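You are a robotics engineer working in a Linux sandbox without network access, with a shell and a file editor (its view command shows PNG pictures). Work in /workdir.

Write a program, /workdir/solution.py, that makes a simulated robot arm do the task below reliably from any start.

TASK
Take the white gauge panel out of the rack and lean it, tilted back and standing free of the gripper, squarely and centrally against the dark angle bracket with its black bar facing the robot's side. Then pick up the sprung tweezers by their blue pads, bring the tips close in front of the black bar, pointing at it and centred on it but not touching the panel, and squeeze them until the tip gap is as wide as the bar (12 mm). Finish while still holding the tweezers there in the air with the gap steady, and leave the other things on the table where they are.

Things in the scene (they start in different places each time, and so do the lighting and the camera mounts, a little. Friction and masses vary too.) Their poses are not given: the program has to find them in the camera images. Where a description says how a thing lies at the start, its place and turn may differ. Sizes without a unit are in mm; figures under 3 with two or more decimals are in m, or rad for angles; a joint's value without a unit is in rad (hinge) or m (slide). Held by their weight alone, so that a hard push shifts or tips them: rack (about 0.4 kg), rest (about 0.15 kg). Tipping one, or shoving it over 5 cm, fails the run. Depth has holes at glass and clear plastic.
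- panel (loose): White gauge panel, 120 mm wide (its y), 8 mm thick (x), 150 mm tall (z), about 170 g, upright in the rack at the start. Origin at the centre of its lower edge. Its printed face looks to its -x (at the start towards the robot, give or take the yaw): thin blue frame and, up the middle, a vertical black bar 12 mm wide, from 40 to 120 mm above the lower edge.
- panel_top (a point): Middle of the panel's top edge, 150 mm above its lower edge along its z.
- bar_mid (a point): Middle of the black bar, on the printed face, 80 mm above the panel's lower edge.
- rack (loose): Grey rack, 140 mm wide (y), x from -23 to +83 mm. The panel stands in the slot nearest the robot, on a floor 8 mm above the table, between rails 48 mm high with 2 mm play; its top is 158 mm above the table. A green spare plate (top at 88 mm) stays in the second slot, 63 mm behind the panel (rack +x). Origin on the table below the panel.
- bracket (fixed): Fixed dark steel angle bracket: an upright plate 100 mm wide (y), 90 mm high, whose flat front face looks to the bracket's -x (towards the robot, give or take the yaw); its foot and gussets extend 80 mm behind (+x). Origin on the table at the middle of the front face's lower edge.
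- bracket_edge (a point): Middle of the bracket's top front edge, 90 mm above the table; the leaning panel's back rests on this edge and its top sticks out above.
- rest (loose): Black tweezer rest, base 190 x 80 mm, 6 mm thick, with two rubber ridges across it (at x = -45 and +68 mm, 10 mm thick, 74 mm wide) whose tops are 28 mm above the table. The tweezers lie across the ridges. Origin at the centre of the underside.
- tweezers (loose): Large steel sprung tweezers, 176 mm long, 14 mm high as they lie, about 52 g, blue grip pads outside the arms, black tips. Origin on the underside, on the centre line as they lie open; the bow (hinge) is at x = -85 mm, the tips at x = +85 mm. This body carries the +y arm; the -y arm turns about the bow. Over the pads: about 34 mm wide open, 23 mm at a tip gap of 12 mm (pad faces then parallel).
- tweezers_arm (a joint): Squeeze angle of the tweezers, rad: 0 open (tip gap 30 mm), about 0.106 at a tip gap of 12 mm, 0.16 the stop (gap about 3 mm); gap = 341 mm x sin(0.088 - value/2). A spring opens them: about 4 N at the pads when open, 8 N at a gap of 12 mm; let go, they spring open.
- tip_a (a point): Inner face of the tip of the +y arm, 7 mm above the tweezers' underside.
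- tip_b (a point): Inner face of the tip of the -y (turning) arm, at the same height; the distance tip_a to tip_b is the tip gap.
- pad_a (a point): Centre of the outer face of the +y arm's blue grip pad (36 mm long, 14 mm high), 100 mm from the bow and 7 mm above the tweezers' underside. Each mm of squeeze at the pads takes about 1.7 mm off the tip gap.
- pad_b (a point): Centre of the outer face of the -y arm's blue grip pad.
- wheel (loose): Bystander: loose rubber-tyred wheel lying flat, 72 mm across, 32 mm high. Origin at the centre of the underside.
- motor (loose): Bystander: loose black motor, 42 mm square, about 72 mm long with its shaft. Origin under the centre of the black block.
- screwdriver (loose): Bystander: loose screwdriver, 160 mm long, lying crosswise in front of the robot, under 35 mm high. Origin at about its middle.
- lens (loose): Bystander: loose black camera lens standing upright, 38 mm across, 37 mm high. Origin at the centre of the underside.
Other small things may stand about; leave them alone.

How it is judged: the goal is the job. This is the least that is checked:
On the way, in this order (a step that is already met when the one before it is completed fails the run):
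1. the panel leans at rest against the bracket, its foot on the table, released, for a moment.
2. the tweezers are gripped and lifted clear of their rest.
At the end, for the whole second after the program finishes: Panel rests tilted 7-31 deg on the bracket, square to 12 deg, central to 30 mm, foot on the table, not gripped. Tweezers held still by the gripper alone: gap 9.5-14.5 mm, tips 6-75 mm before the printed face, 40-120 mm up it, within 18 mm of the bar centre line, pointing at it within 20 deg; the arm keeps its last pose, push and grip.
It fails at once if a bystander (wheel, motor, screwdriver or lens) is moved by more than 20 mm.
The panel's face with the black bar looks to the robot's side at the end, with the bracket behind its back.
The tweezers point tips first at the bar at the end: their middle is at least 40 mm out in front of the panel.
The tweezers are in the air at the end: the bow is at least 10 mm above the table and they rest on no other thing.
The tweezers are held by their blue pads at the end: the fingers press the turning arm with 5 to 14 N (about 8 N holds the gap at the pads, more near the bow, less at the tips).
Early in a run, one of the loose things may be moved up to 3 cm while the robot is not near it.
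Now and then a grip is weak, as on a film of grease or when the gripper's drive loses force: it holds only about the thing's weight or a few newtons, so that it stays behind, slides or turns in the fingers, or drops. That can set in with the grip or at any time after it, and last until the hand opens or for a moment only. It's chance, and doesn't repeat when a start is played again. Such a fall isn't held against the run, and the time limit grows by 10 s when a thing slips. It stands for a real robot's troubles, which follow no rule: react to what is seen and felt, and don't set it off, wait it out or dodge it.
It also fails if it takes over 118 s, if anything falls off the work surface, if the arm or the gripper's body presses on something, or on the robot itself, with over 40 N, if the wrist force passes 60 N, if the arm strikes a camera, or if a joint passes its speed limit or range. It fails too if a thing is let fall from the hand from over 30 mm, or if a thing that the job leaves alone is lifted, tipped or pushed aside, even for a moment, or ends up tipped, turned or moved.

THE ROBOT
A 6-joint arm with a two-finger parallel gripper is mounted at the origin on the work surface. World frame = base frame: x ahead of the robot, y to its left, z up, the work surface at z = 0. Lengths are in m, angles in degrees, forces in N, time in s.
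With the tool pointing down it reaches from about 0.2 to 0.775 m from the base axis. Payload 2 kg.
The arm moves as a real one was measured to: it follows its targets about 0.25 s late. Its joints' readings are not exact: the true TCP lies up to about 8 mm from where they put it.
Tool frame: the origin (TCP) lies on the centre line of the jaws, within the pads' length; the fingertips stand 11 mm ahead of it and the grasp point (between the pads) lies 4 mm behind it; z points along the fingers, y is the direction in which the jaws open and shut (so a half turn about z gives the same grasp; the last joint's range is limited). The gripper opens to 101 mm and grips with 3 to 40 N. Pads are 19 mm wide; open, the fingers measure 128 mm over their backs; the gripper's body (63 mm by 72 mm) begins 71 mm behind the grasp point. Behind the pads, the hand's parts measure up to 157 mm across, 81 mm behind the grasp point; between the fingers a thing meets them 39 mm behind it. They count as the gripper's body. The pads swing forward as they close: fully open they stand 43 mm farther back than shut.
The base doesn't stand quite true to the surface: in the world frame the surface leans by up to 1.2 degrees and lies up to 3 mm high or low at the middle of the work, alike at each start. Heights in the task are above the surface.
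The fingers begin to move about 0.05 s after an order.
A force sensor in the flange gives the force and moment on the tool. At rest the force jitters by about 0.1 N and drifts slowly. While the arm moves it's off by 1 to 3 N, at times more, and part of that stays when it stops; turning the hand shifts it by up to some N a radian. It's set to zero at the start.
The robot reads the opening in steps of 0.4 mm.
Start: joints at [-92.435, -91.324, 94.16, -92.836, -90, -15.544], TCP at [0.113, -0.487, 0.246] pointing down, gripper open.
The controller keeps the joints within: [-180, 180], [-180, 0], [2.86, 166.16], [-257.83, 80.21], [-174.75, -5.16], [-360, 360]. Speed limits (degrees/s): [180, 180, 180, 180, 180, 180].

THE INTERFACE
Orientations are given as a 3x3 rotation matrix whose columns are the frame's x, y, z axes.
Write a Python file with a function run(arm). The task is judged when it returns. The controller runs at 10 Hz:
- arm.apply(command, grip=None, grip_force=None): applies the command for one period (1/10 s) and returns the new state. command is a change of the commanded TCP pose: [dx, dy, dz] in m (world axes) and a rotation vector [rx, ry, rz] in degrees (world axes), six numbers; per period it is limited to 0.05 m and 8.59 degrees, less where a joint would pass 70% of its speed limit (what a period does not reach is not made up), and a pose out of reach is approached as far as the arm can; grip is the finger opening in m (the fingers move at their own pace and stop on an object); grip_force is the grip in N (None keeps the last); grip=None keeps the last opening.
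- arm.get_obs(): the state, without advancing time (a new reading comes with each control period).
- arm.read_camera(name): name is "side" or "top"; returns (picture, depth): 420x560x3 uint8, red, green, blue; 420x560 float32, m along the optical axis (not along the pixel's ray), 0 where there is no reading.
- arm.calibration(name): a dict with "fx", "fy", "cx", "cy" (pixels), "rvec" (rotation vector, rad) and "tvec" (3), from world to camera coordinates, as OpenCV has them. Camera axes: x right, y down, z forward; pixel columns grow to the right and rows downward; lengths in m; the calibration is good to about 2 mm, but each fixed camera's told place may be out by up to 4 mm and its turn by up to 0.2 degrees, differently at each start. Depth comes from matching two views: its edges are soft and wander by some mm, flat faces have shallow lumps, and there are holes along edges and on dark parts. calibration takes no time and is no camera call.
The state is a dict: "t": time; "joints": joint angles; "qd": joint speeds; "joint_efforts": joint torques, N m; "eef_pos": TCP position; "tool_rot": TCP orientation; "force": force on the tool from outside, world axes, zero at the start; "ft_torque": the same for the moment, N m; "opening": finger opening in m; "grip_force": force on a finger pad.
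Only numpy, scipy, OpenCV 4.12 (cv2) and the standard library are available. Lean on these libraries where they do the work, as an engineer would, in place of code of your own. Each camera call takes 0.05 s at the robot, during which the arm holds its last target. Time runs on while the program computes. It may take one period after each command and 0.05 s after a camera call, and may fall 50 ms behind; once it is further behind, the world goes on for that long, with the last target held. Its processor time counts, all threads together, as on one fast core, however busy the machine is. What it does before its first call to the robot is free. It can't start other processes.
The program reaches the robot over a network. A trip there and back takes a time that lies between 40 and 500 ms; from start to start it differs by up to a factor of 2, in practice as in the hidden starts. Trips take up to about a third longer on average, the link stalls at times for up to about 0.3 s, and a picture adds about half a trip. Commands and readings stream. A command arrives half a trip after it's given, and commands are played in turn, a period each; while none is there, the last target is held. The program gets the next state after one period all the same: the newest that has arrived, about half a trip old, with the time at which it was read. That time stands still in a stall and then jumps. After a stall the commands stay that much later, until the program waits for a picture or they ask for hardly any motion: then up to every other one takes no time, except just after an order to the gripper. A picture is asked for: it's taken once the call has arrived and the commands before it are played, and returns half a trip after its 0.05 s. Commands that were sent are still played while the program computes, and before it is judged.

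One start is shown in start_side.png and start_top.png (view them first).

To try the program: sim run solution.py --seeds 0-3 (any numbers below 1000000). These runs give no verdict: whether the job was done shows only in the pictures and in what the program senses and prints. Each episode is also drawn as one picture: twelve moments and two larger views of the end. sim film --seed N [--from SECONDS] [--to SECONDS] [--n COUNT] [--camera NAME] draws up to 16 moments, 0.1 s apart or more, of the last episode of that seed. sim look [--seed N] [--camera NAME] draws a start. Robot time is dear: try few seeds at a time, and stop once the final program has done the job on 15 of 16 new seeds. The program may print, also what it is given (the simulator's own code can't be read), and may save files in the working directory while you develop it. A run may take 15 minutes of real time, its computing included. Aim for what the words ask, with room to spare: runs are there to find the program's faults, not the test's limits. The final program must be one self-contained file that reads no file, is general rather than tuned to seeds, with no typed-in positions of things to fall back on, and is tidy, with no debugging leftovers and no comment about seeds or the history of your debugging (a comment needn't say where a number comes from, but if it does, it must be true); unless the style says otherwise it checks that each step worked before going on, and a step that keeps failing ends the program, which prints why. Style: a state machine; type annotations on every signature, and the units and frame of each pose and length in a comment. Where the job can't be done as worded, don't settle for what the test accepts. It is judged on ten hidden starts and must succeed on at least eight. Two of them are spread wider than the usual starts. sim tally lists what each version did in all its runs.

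View /workdir/start_side.png

View /workdir/start_top.png

```bash
cd /workdir; ls -la; sim --help; sim run --help; sim film --help; sim look --help; nproc; python3 -c "import cv2,scipy,numpy;print(cv2.__version__,scipy.__version__,numpy.__version__)"; python3 --version; pip list 2>/dev/null
```

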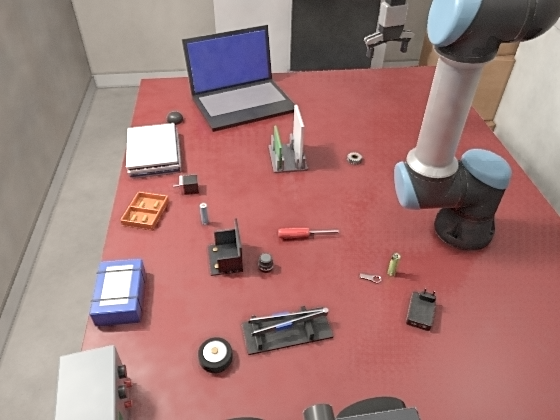

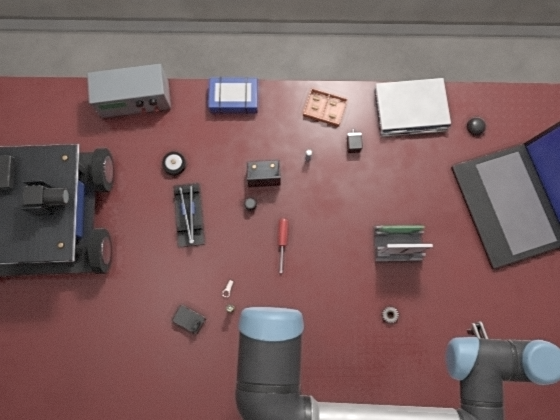

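```text
total 608
drwxr-xr-x  3 agent agent   4096 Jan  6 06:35 .
drwxr-xr-x 23 root  root    4096 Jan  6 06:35 ..
drwxr-xr-x  2 agent agent   4096 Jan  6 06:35 pics
-rw-r--r--  1 agent agent 302189 Jan  1  1970 start_side.png
-rw-r--r--  1 agent agent 304054 Jan  1  1970 start_top.png
usage: sim [-h] {run,look,film,tally} ...

positional arguments:
  {run,look,film,tally}

options:
  -h, --help            show this help message and exit
usage: sim run [-h] [--seeds SEEDS] [--film] program

positional arguments:
  program

options:
  -h, --help     show this help message and exit
  --seeds SEEDS
  --film
usage: sim film [-h] [--seed SEED] [--from START] [--to STOP] [--n N]
                [--camera CAMERA]

options:
  -h, --help       show this help message and exit
  --seed SEED
  --from START
  --to STOP
  --n N
  --camera CAMERA
usage: sim look [-h] [--seed SEED] [--camera CAMERA]

options:
  -h, --help       show this help message and exit
  --seed SEED
  --camera CAMERA
4
4.12.0 1.16.1 2.3.5
Python 3.13.15
```

```bash
cd /workdir; mv data/g_1799217359381.pkl data/s0.pkl; mv data/g_1799217361188.pkl data/s1.pkl
cat > dev/grab.py <<'E'
import numpy as np, pickle
def run(arm):
    d={'obs':arm.get_obs()}
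    for c in ('side','top'):
        d[c+'_cal']=arm.calibration(c)
        d[c]=[]
    for i in range(2):
        for c in ('side','top'):
            d[c].append(arm.read_camera(c))
    print(arm.get_obs()['t'])
    pickle.dump(d,open('/workdir/data/g.pkl','wb'))
E
for s in 2 3 4 5 6 7 8 9 10 11; do sim run dev/grab.py --seeds $s | tail -n +4 | head -1; mv data/g.pkl data/s$s.pkl; done
cat > dev/mont.py <<'E'
import pickle,cv2,numpy as np
for c in ('top','side'):
    ims=[pickle.load(open(f'data/s{s}.pkl','rb'))[c][0][0][...,::-1] for s in range(12)]
    cv2.imwrite(f'pics/m_{c}.png',np.vstack([np.hstack(ims[i*3:i*3+3]) for i in range(4)]))
E
python3 dev/mont.py
```

View /workdir/pics/m_top.png

View /workdir/pics/m_side.png

View /workdir/pics/look_1.png

```text
    2.9917
    2.7083
    2.15
    2.35
    2.0583
    2.4917
    2.0833
    2.7
    1.975
    2.6167
```

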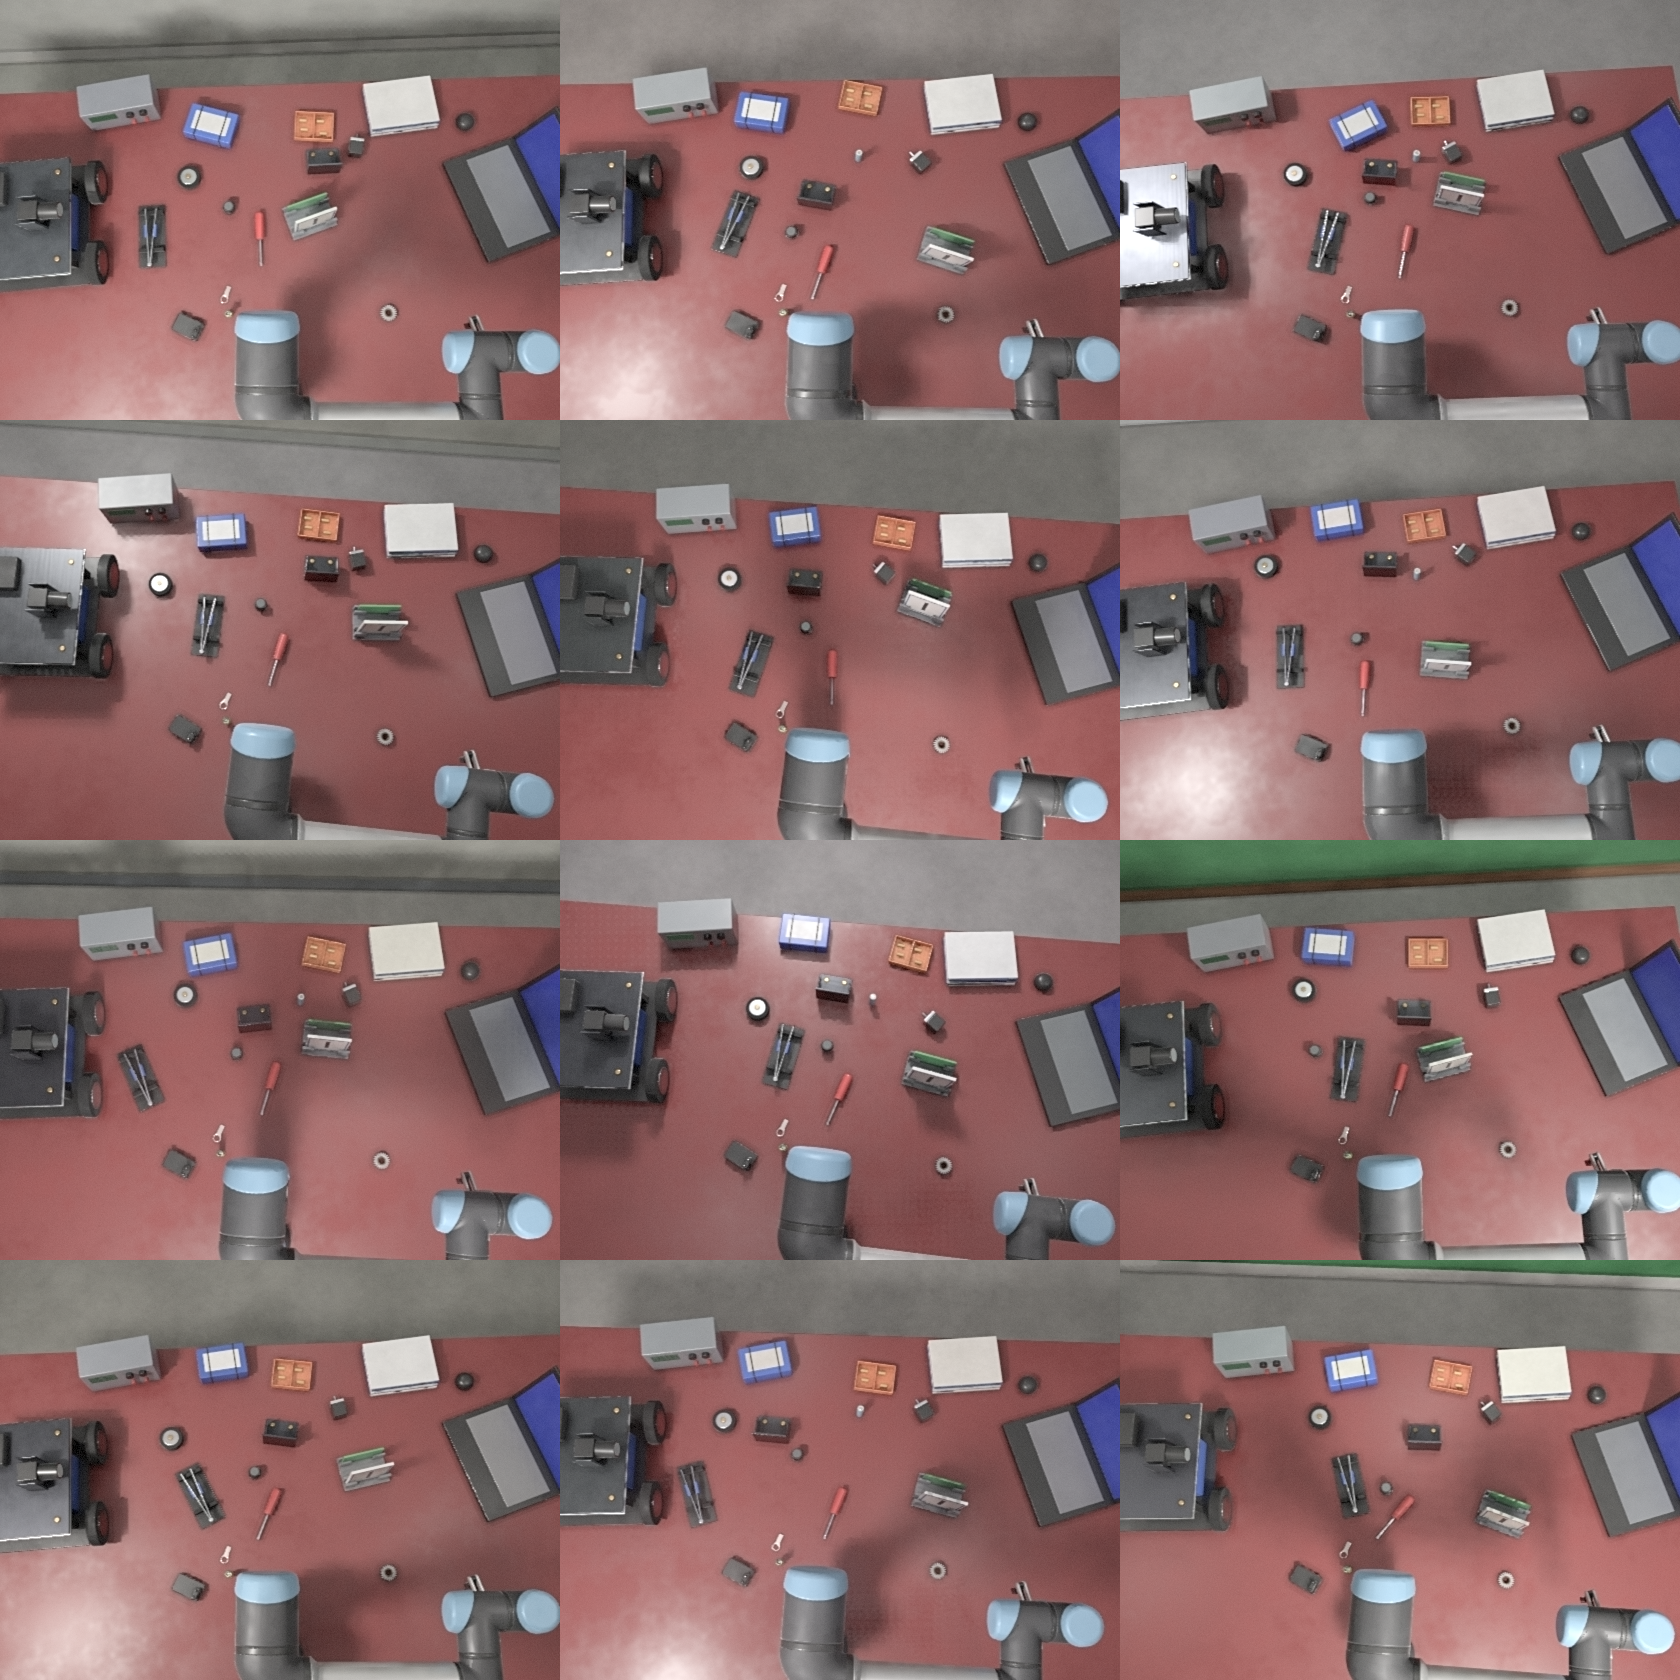

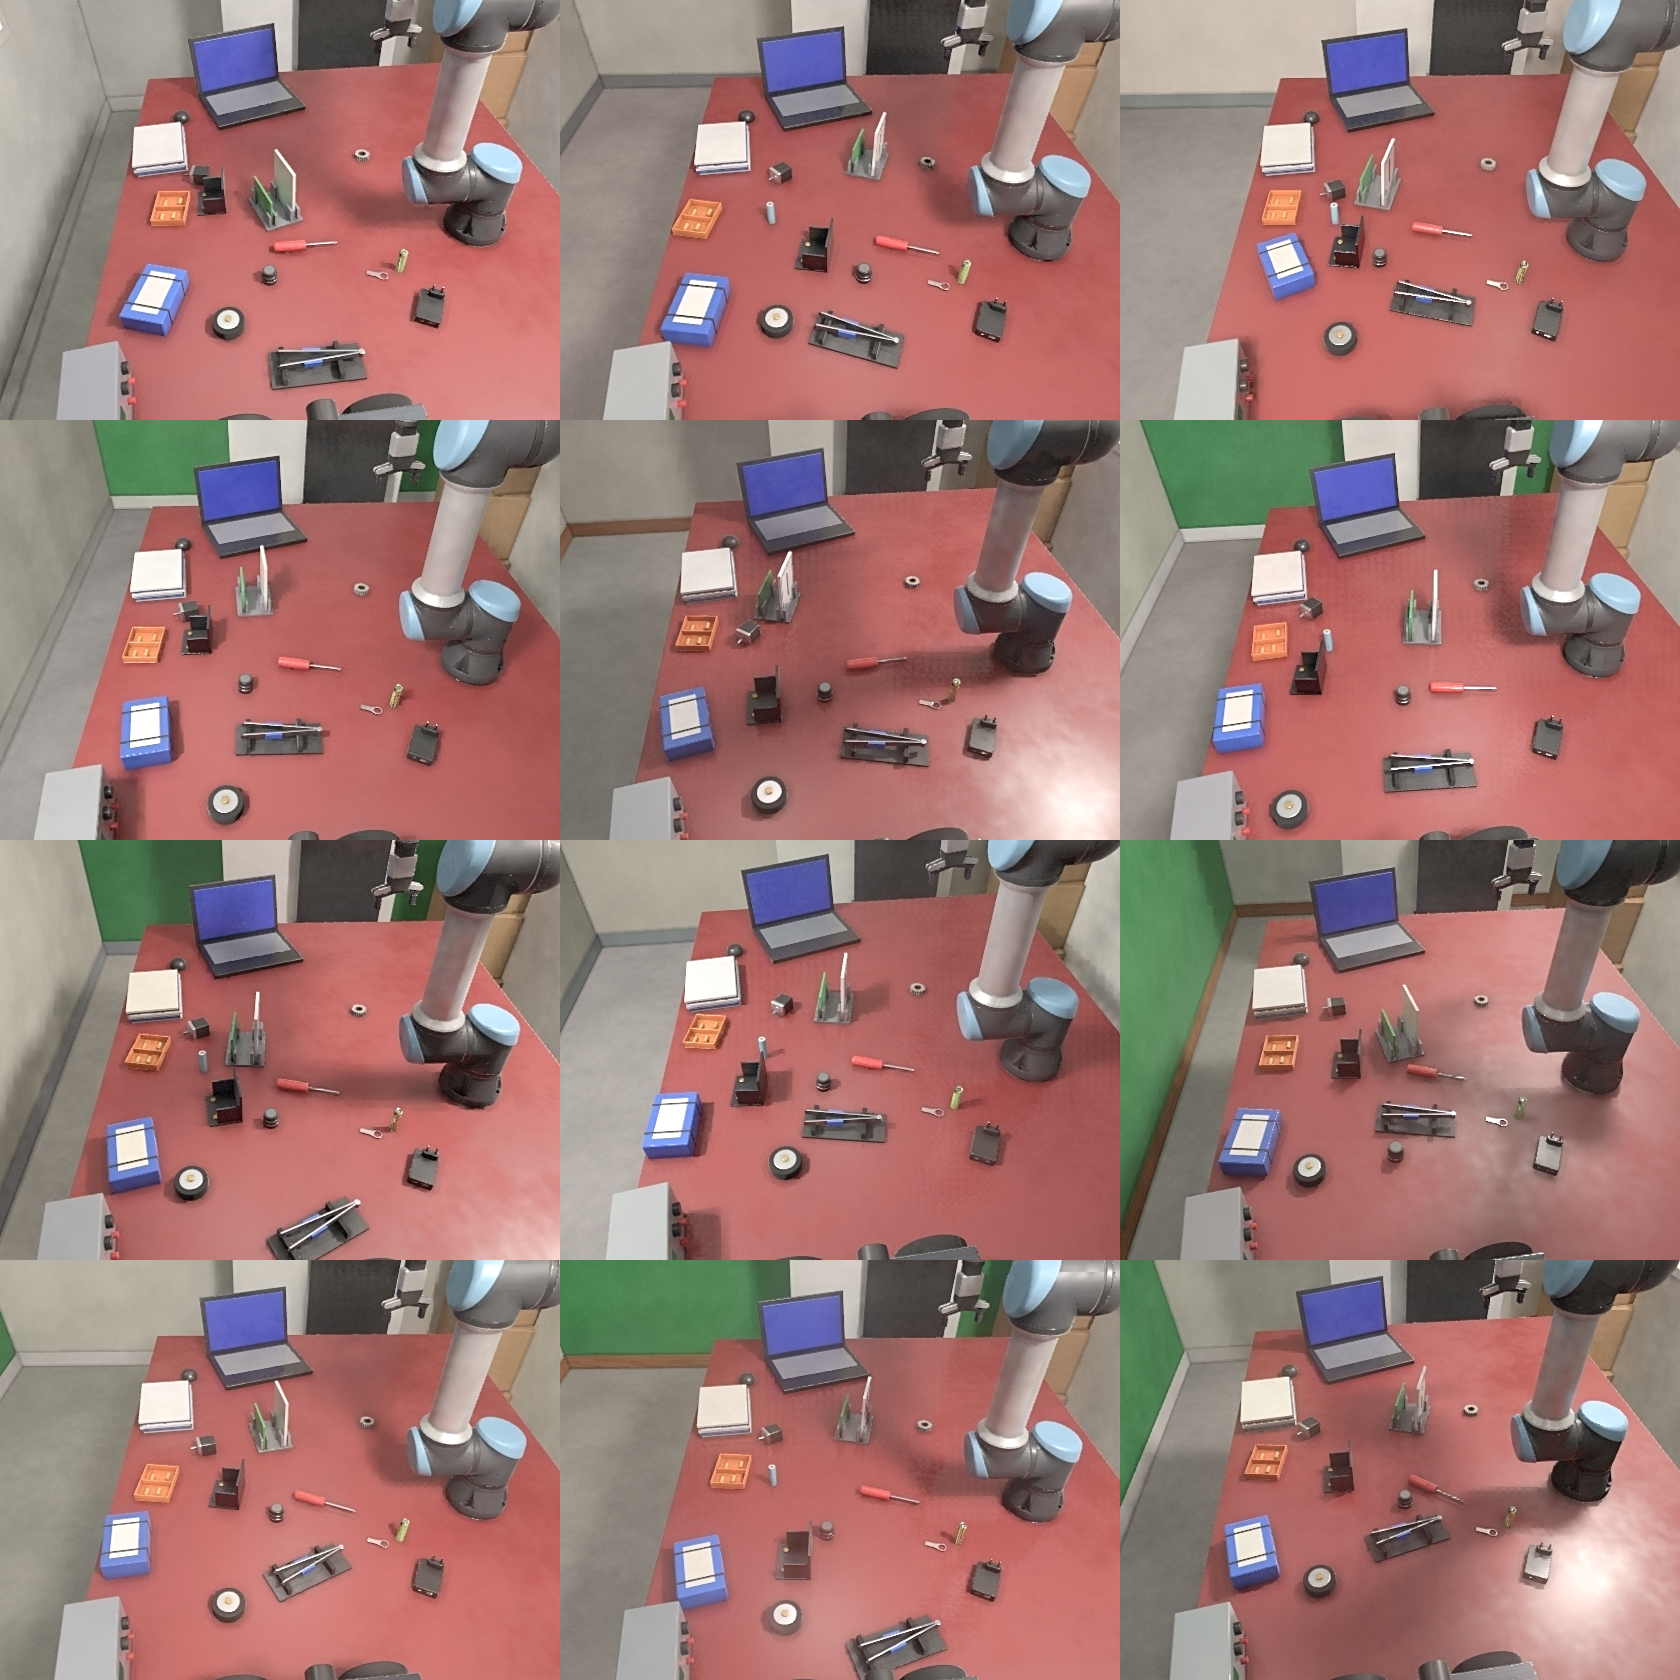

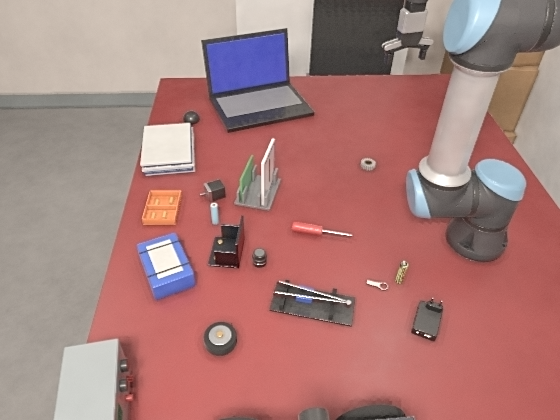

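```bash
cd /workdir; cat > dev/common.py <<'E'
import pickle,cv2,numpy as np
def load(s): return pickle.load(open(f'/workdir/data/s{s}.pkl','rb'))
def cloud(cal,dep):
    R=cv2.Rodrigues(np.array(cal['rvec']))[0]; t=np.array(cal['tvec'])
    v,u=np.mgrid[:420,:560]
    P=np.stack([(u-cal['cx'])/cal['fx']*dep,(v-cal['cy'])/cal['fy']*dep,dep],-1)
    return (P-t)@R
def plane(P,dep):
    m=(dep>0)&(P[...,0]>.2)&(P[...,0]<.8)&(abs(P[...,1])<.45)&(abs(P[...,2])<.03)
    Q=P[m];A=np.c_[Q[:,:2],np.ones(len(Q))];k=np.ones(len(Q),bool)
    for th in (.01,.005,.004,.003,.003):
        c=np.linalg.lstsq(A[k],Q[k,2],rcond=None)[0];r=Q[:,2]-A@c;k=abs(r)<th
    return c,r[k].std()
E
cat > dev/v1.py <<'E'
from common import *
for s in range(12):
    d=load(s)
    for c in ('top','side'):
        cal=d[c+'_cal'];P=cloud(cal,d[c][0][1]);pl,sd=plane(P,d[c][0][1])
        R=cv2.Rodrigues(np.array(cal['rvec']))[0]
        a,b=d[c][0][1],d[c][1][1];m=(a>0)&(b>0)
        print(s,c,np.round(-R.T@cal['tvec'],3),np.round(pl,4),'mid',round(pl@[.5,0,1],4),round(sd,4),np.median(abs(a-b)[m]))
rows=[]
for s in (1,6):
  d=load(s)
  for c,sl in (('top',np.s_[130:290,110:450]),('side',np.s_[100:420,150:380])):
    im,dep=d[c][0];P=cloud(d[c+'_cal'],dep);pl,_=plane(P,dep)
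    h=P[...,2]-P[...,:2]@pl[:2]-pl[2]
    hm=cv2.applyColorMap(np.clip((h+.01)/.17*255,0,255).astype('u1'),cv2.COLORMAP_TURBO);hm[dep==0]=255
    k=5 if c=='top' else 4
    f=lambda x:cv2.resize(x[sl],None,fx=k,fy=k,interpolation=cv2.INTER_NEAREST)
    cv2.imwrite(f'pics/d_{c}{s}.png',(np.vstack if c=='top' else np.hstack)([f(im[...,::-1]),f(hm)]))
E
python3 dev/v1.py
```

View /workdir/pics/d_top1.png

View /workdir/pics/d_side1.png

```text
0 top [ 0.143 -0.028  1.644] [ 0.0163  0.0103 -0.009 ] mid -0.0009 0.0017 0.0043236017
0 side [0.576 0.832 0.893] [ 0.0146  0.0048 -0.0056] mid 0.0017 0.0015 0.0031680465
1 top [ 0.159 -0.037  1.621] [ 0.0151  0.0069 -0.0053] mid 0.0023 0.0017 0.00424695
1 side [0.577 0.818 0.879] [ 0.0128  0.0076 -0.0096] mid -0.0032 0.0015 0.003191471
2 top [ 0.153 -0.01   1.647] [ 0.0209  0.0062 -0.008 ] mid 0.0024 0.0017 0.0043483973
2 side [0.572 0.835 0.914] [ 0.0193  0.0068 -0.0114] mid -0.0018 0.0015 0.0033206344
3 top [ 0.166 -0.027  1.649] [ 0.0159  0.0041 -0.0049] mid 0.0031 0.0017 0.004279375
3 side [0.557 0.839 0.878] [ 0.0155  0.0023 -0.0061] mid 0.0017 0.0015 0.0031927824
4 top [ 0.144 -0.041  1.648] [ 0.0137  0.0065 -0.0057] mid 0.0011 0.0017 0.0043873787
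4 side [0.592 0.805 0.908] [ 0.0157  0.0073 -0.0091] mid -0.0013 0.0015 0.003191948
5 top [ 0.152 -0.015  1.635] [ 0.0154  0.0064 -0.0125] mid -0.0048 0.0017 0.0043143034
5 side [0.56  0.829 0.897] [ 0.0163  0.0072 -0.0103] mid -0.0021 0.0015 0.0033009052
6 top [ 0.181 -0.042  1.637] [ 0.0158  0.0025 -0.0007] mid 0.0072 0.0017 0.0042899847
6 side [0.578 0.816 0.891] [ 0.0169  0.0045 -0.0051] mid 0.0034 0.0015 0.003166318
7 top [ 0.141 -0.036  1.627] [ 0.0177  0.0033 -0.0103] mid -0.0015 0.0017 0.004303217
7 side [0.559 0.812 0.898] [ 0.0161  0.0056 -0.0061] mid 0.002 0.0015 0.0031030476
8 top [ 0.174 -0.018  1.639] [ 0.0149  0.0056 -0.004 ] mid 0.0035 0.0017 0.004288435
8 side [0.592 0.82  0.916] [ 0.0132  0.0041 -0.0038] mid 0.0028 0.0015 0.0032379627
9 top [ 0.151 -0.029  1.648] [ 0.014   0.005  -0.0117] mid -0.0047 0.0017 0.0044271946
9 side [0.59  0.833 0.902] [ 0.0136  0.0087 -0.013 ] mid -0.0062 0.0015 0.0032859445
10 top [ 0.179 -0.036  1.654] [ 0.0154  0.009  -0.0106] mid -0.0029 0.0017 0.0042978525
10 side [0.594 0.834 0.917] [ 0.0136  0.0087 -0.0085] mid -0.0017 0.0015 0.0033289194
11 top [ 0.15  -0.035  1.654] [ 0.0135  0.0033 -0.0051] mid 0.0017 0.0017 0.004406512
11 side [0.582 0.815 0.919] [ 0.0145  0.0068 -0.0057] mid 0.0015 0.0015 0.003119707
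```

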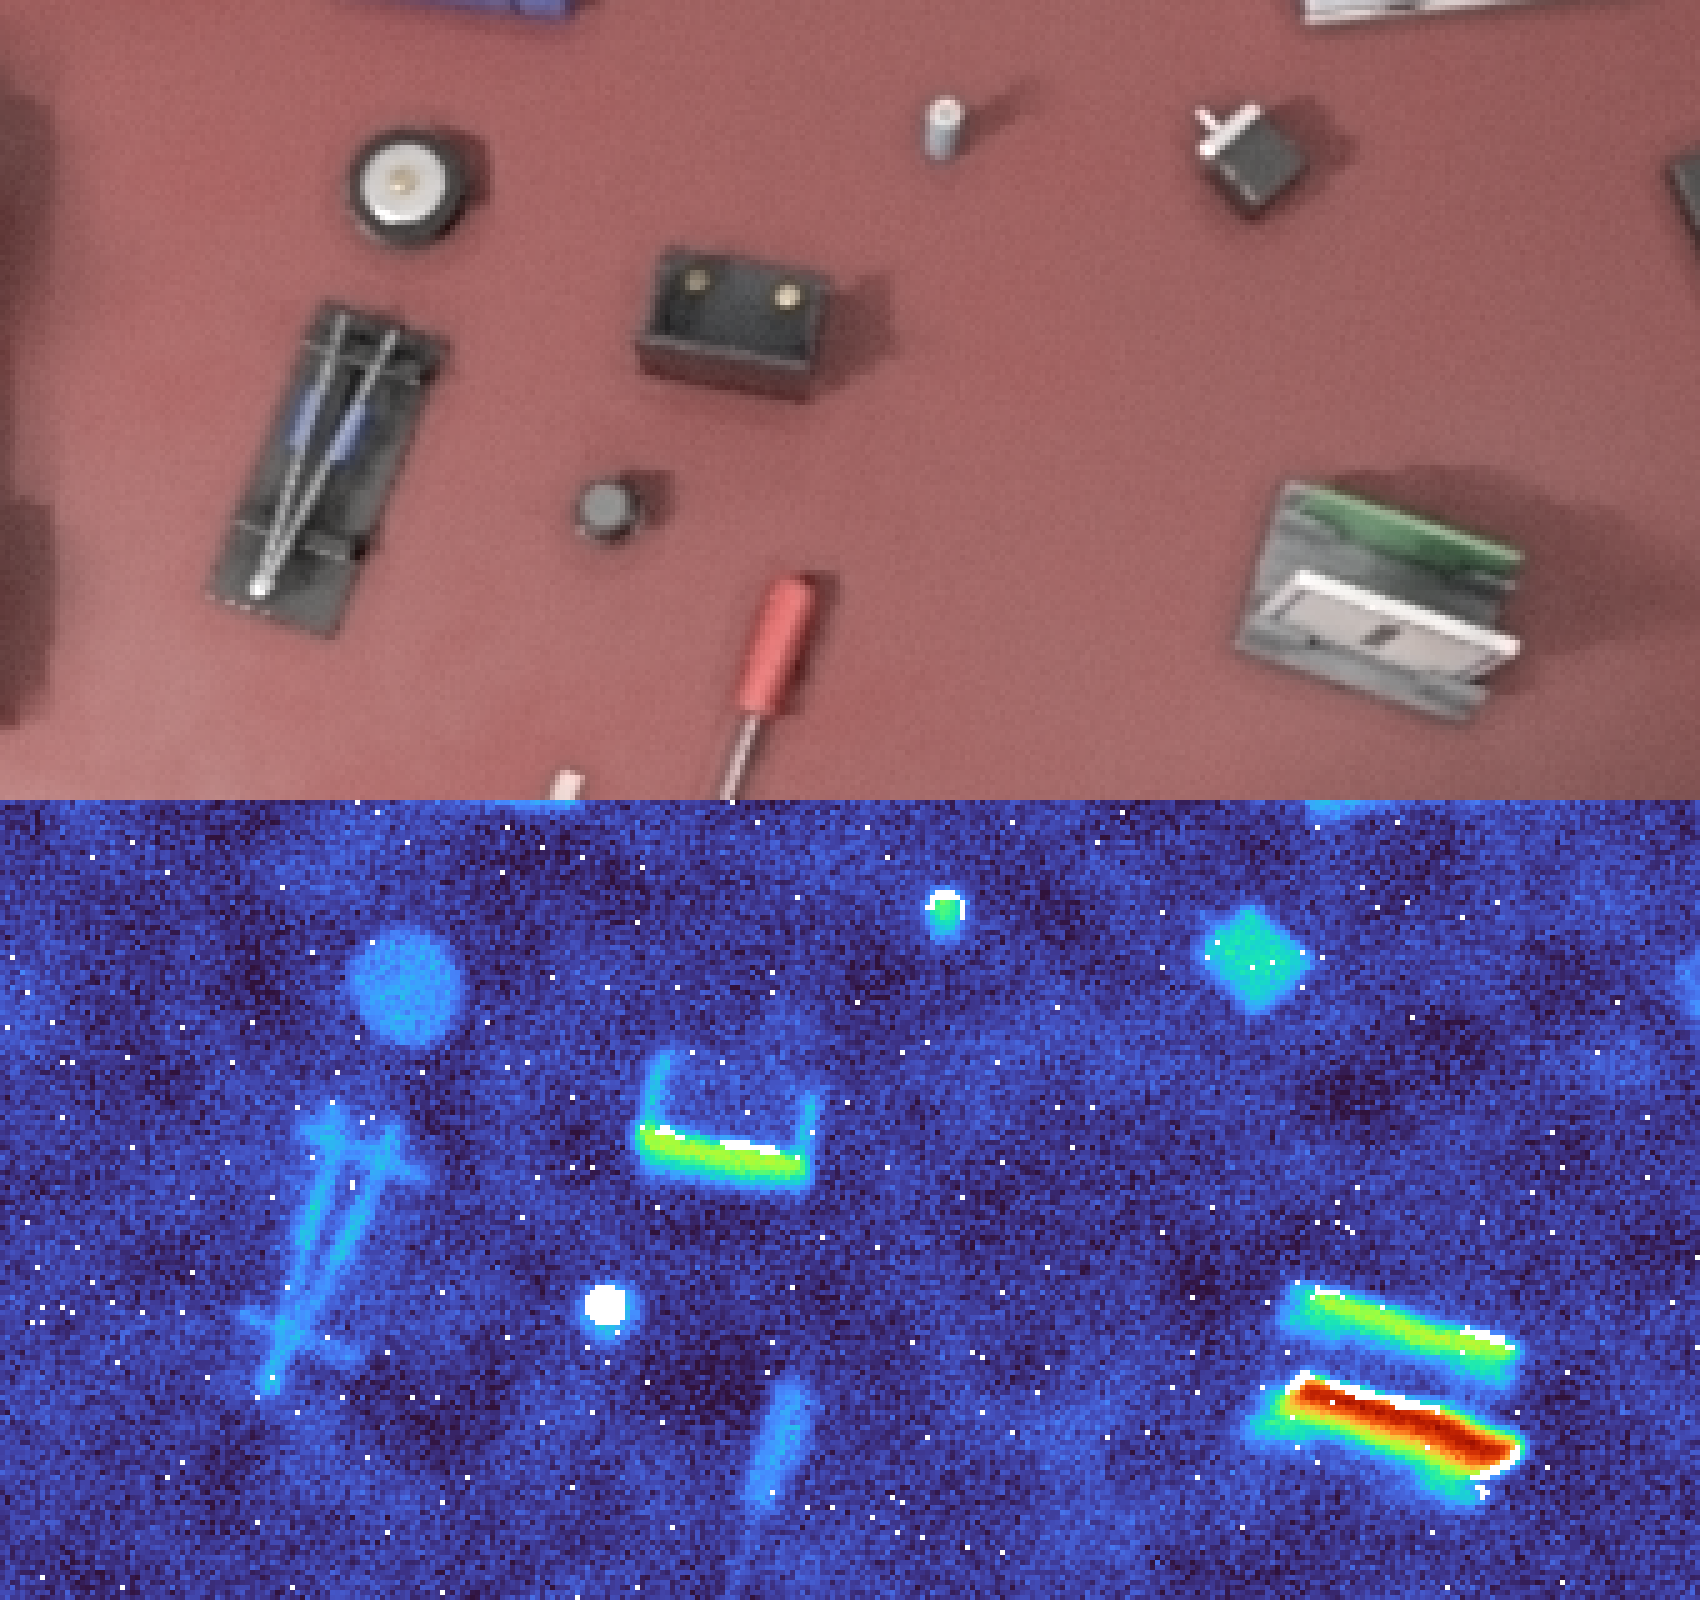

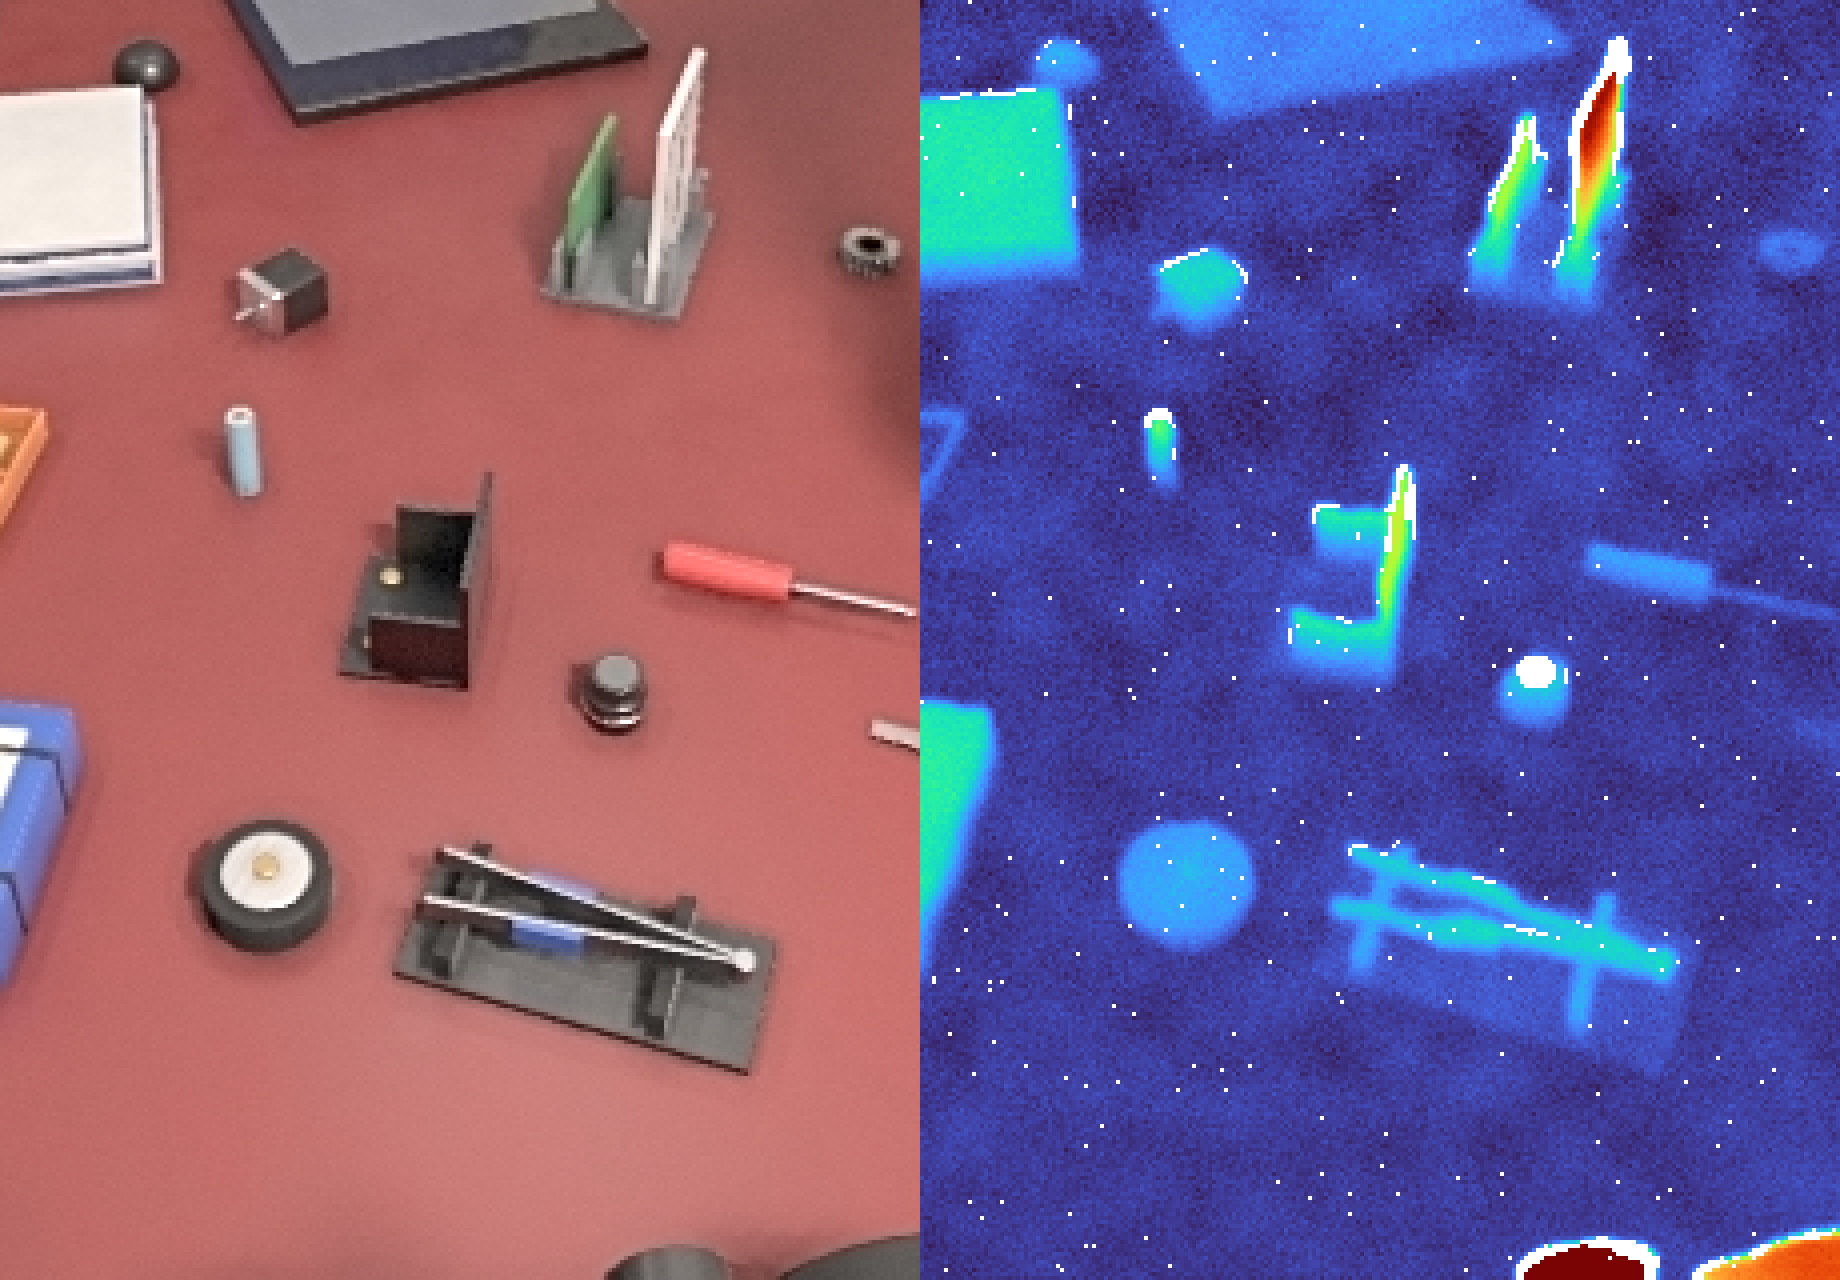

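```bash
cd /workdir; cat >> dev/common.py <<'E'
def hmap(d,c,i=0):
    im,dep=d[c][i];P=cloud(d[c+'_cal'],dep);pl,_=plane(P,dep)
    h=P[...,2]-P[...,:2]@pl[:2]-pl[2];h[dep==0]=-1
    return im,P,h
def comps(im,P,h,lo):
    m=((h>lo)&(np.hypot(P[...,0],P[...,1])<.85)&(P[...,0]>.2)&(abs(P[...,1])<.55)).astype('u1')
    n,l=cv2.connectedComponents(m);out=[]
    for k in range(1,n):
        s=l==k
        if s.sum()<15: continue
        Q=P[s][:,:2];c=Q.mean(0);w,v=np.linalg.eigh(np.cov(Q.T));a=v[:,0]*np.sign(v[0,0])
        out.append(dict(c=c,yaw=np.degrees(np.arctan2(a[1],a[0])),L=np.sqrt(12*w[::-1]),top=np.percentile(h[s],90),col=im[s].mean(0),n=s.sum()))
    return out
E
cat > dev/v2.py <<'E'
from common import *
np.set_printoptions(precision=3,suppress=True)
for s in range(12):
    d=load(s)
    for c in ('top','side'):
        im,P,h=hmap(d,c)
        for lo in (.125,.068):
            for k in comps(im,P,h,lo):
                if lo<k['top']<lo+.04 and .06<k['L'][0]<.16: print(s,c,lo,k['c'],round(k['yaw'],1),k['L'],round(k['top'],3),k['col'].round(),k['n'])
E
python3 dev/v2.py
cat > dev/ex1.py <<'E'
import sys;sys.path.insert(0,'/workdir/dev')
from common import *
from scipy.spatial.transform import Rotation as Ro
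def run(arm):
    d={c+'_cal':arm.calibration(c) for c in('side','top')}
    d['top']=[arm.read_camera('top')];d['side']=[arm.read_camera('side')]
    o=arm.get_obs();p=o['eef_pos'].copy();R=o['tool_rot'].copy();log=[];shots=[]
    def step(p1,R1,g=None):
        nonlocal p,R
        o=arm.apply(np.r_[p1-p,Ro.from_matrix(R1@R.T).as_rotvec(degrees=True)],g,20);p=p1;R=R1;log.append((p,R,g,o));return o
    def move(p1,R1,T,g=None):
        p0,R0=p,R;rv=Ro.from_matrix(R1@R.T).as_rotvec();n=int(T*10)
        for i in range(1,n+1):
            s=.5-.5*np.cos(np.pi*i/n);step(p0+s*(p1-p0),Ro.from_rotvec(s*rv).as_matrix()@R0,g)
    def hold(n,g=None):
        for i in range(n):step(p,R,g)
    def shot():
        shots.append(dict(side=arm.read_camera('side'),top=arm.read_camera('top'),obs=step(p,R)))
    def down(yaw):
        a=np.radians(yaw);y=-np.array([np.cos(a),np.sin(a),0]);z=np.array([0,0,-1.]);return np.c_[np.cross(y,z),y,z]
    k=[k for k in comps(*hmap(d,'top'),.125) if .14<k['top']<.17 and .09<k['L'][0]<.15][0]
    move(np.r_[k['c'],.21],down(k['yaw']),2.5,.05);hold(10);shot()
    hold(15,0.0);shot()
    for g in (.023,.034,.07,.1): hold(12,g);shot()
    move(np.r_[.5,.2,.21],down(90),3,.05)
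    move(np.r_[.5,.2,.11],down(90),1.5,.05);hold(10);shot()
    hold(15,0.0);shot()
    move(np.r_[.5,.2,.09],down(90),2);hold(10)
    move(np.r_[.5,.2,.11],down(90),4);hold(10)
    d['log']=log;d['shots']=shots
    pickle.dump(d,open('/workdir/data/ex.pkl','wb'))
E
sim run dev/ex1.py --seeds 1
```

```text
0 top 0.125 [ 0.482 -0.118] 16.8 [0.119 0.009] 0.147 [223. 222. 216.] 130
0 top 0.068 [ 0.649 -0.158] -1.2 [0.096 0.009] 0.08 [90. 77. 78.] 79
0 top 0.068 [ 0.536 -0.077] 21.4 [0.068 0.006] 0.077 [147. 172. 142.] 49
0 side 0.125 [ 0.483 -0.121] 17.2 [0.109 0.014] 0.152 [177. 168. 157.] 223
0 side 0.068 [ 0.649 -0.158] 2.2 [0.064 0.005] 0.077 [152. 126. 125.] 20
0 side 0.068 [ 0.544 -0.099] 17.6 [0.105 0.011] 0.081 [ 92. 112.  77.] 108
1 top 0.125 [ 0.376 -0.333] -19.1 [0.108 0.013] 0.147 [204. 197. 195.] 179
1 top 0.068 [0.548 0.039] -11.4 [0.093 0.01 ] 0.079 [95. 80. 82.] 88
1 top 0.068 [ 0.439 -0.352] -17.6 [0.102 0.009] 0.08 [121. 147. 119.] 95
1 side 0.125 [ 0.38  -0.317] -19.1 [0.101 0.01 ] 0.152 [230. 213. 207.] 101
1 side 0.068 [ 0.435 -0.348] -18.6 [0.102 0.007] 0.076 [120. 146. 108.] 43
1 side 0.068 [0.543 0.039] -9.3 [0.089 0.008] 0.085 [117.  91.  90.] 76
2 top 0.125 [ 0.545 -0.209] -16.6 [0.11  0.013] 0.15 [177. 167. 167.] 190
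2 top 0.068 [ 0.607 -0.231] -15.3 [0.112 0.01 ] 0.079 [111. 129. 105.] 105
2 top 0.068 [0.628 0.033] -7.5 [0.077 0.01 ] 0.078 [73. 54. 56.] 60
2 side 0.125 [ 0.548 -0.199] -12.4 [0.125 0.011] 0.152 [206. 185. 181.] 125
2 side 0.068 [ 0.608 -0.222] -15.3 [0.107 0.01 ] 0.079 [126. 146. 110.] 78
2 side 0.068 [0.627 0.032] -5.9 [0.09  0.008] 0.083 [106.  67.  66.] 83
3 top 0.125 [ 0.525 -0.302] 4.7 [0.114 0.01 ] 0.146 [161. 154. 150.] 131
3 top 0.068 [ 0.677 -0.121] -1.7 [0.095 0.011] 0.082 [55. 37. 38.] 86
3 side 0.125 [ 0.526 -0.3  ] 2.2 [0.145 0.009] 0.149 [241. 227. 219.] 68
3 side 0.068 [ 0.677 -0.117] -1.2 [0.08  0.007] 0.082 [110.  83.  82.] 52
4 top 0.125 [ 0.607 -0.262] -18.5 [0.111 0.014] 0.149 [217. 211. 210.] 177
4 top 0.068 [ 0.668 -0.278] -20.3 [0.114 0.01 ] 0.079 [73. 91. 72.] 93
4 side 0.125 [ 0.613 -0.252] -15.2 [0.121 0.013] 0.151 [219. 204. 200.] 144
4 side 0.068 [ 0.676 -0.273] -14.2 [0.111 0.009] 0.081 [ 99. 104.  80.] 90
4 side 0.068 [0.649 0.103] 1.9 [0.102 0.005] 0.079 [88. 68. 66.] 56
5 top 0.125 [ 0.394 -0.152] -12.7 [0.116 0.011] 0.15 [199. 195. 194.] 160
5 top 0.068 [0.705 0.018] -7.6 [0.096 0.009] 0.078 [69. 50. 51.] 74
5 side 0.068 [0.705 0.018] -5.9 [0.087 0.01 ] 0.084 [99. 69. 69.] 99
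6 top 0.125 [ 0.543 -0.177] -2.9 [0.113 0.01 ] 0.147 [194. 186. 185.] 159
6 top 0.068 [0.594 0.044] 12.0 [0.085 0.009] 0.079 [80. 55. 57.] 65
6 top 0.068 [ 0.604 -0.181] -6.2 [0.113 0.011] 0.077 [83. 93. 77.] 92
6 side 0.125 [ 0.545 -0.154] -5.0 [0.098 0.005] 0.146 [221. 202. 196.] 48
6 side 0.068 [ 0.608 -0.169] -7.6 [0.101 0.007] 0.079 [120. 133. 107.] 53
6 side 0.068 [0.599 0.045] 8.5 [0.096 0.006] 0.082 [85. 64. 64.] 72
7 top 0.125 [ 0.453 -0.275] -13.9 [0.111 0.012] 0.151 [168. 161. 161.] 177
7 top 0.068 [0.691 0.021] -4.5 [0.094 0.011] 0.082 [98. 90. 93.] 97
7 top 0.068 [ 0.517 -0.288] -11.7 [0.123 0.01 ] 0.082 [118. 143. 115.] 107
7 side 0.125 [ 0.456 -0.27 ] -11.5 [0.127 0.009] 0.149 [228. 208. 205.] 59
7 side 0.068 [ 0.52  -0.279] -13.1 [0.107 0.006] 0.077 [149. 168. 131.] 41
7 side 0.068 [0.693 0.033] -3.7 [0.087 0.009] 0.084 [99. 78. 78.] 105
8 top 0.125 [ 0.463 -0.171] 10.8 [0.117 0.011] 0.146 [197. 192. 185.] 155
8 top 0.068 [ 0.608 -0.093] -5.2 [0.095 0.01 ] 0.08 [74. 60. 60.] 89
8 top 0.068 [ 0.533 -0.177] 10.7 [0.071 0.007] 0.078 [134. 164. 134.] 54
8 side 0.125 [ 0.466 -0.169] 7.8 [0.124 0.014] 0.152 [170. 148. 134.] 183
8 side 0.068 [ 0.527 -0.154] 12.1 [0.104 0.011] 0.082 [108. 115.  88.] 90
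8 side 0.068 [ 0.608 -0.084] -4.2 [0.068 0.007] 0.082 [115.  92.  89.] 48
9 top 0.125 [ 0.501 -0.283] 10.2 [0.119 0.011] 0.148 [162. 150. 147.] 143
9 top 0.068 [ 0.623 -0.034] -9.5 [0.091 0.011] 0.081 [71. 48. 48.] 81
9 top 0.068 [ 0.569 -0.276] 11.4 [0.108 0.008] 0.077 [134. 152. 124.] 78
9 side 0.125 [ 0.503 -0.279] 9.2 [0.114 0.014] 0.153 [180. 157. 148.] 148
9 side 0.068 [ 0.563 -0.272] 11.0 [0.106 0.009] 0.081 [147. 157. 122.] 63
9 side 0.068 [ 0.622 -0.025] -7.7 [0.087 0.008] 0.084 [131.  93.  93.] 71
10 top 0.125 [ 0.413 -0.33 ] -12.9 [0.102 0.011] 0.147 [162. 154. 154.] 148
10 top 0.068 [0.596 0.171] -1.9 [0.092 0.009] 0.079 [107.  84.  85.] 69
10 top 0.068 [ 0.475 -0.344] -14.1 [0.108 0.008] 0.08 [ 92. 109.  89.] 88
10 side 0.125 [ 0.414 -0.322] -13.0 [0.104 0.007] 0.147 [211. 186. 182.] 52
10 side 0.068 [ 0.475 -0.34 ] -13.5 [0.107 0.007] 0.076 [121. 120.  99.] 33
10 side 0.068 [0.593 0.157] -2.7 [0.07  0.005] 0.079 [159. 123. 121.] 48
11 top 0.125 [ 0.38  -0.313] -15.7 [0.118 0.011] 0.148 [189. 180. 173.] 163
11 top 0.068 [ 0.598 -0.081] 2.8 [0.092 0.013] 0.081 [98. 80. 81.] 93
11 top 0.068 [ 0.442 -0.332] -16.5 [0.12  0.009] 0.076 [106. 129. 103.] 65
11 side 0.125 [ 0.392 -0.307] -18.9 [0.121 0.01 ] 0.152 [199. 169. 160.] 106
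11 side 0.068 [ 0.451 -0.34 ] -17.2 [0.107 0.006] 0.075 [141. 142. 115.] 39
seed 1: ran (36.39 s)
  peaks (forces smoothed over 0.04 s; joint_speed as a share of its limit): {'wrist_N': 0.45, 'joint_speed': 0.24}
seed 1 drawn, picture: /workdir/pics/film_13_1.png
1 run
```

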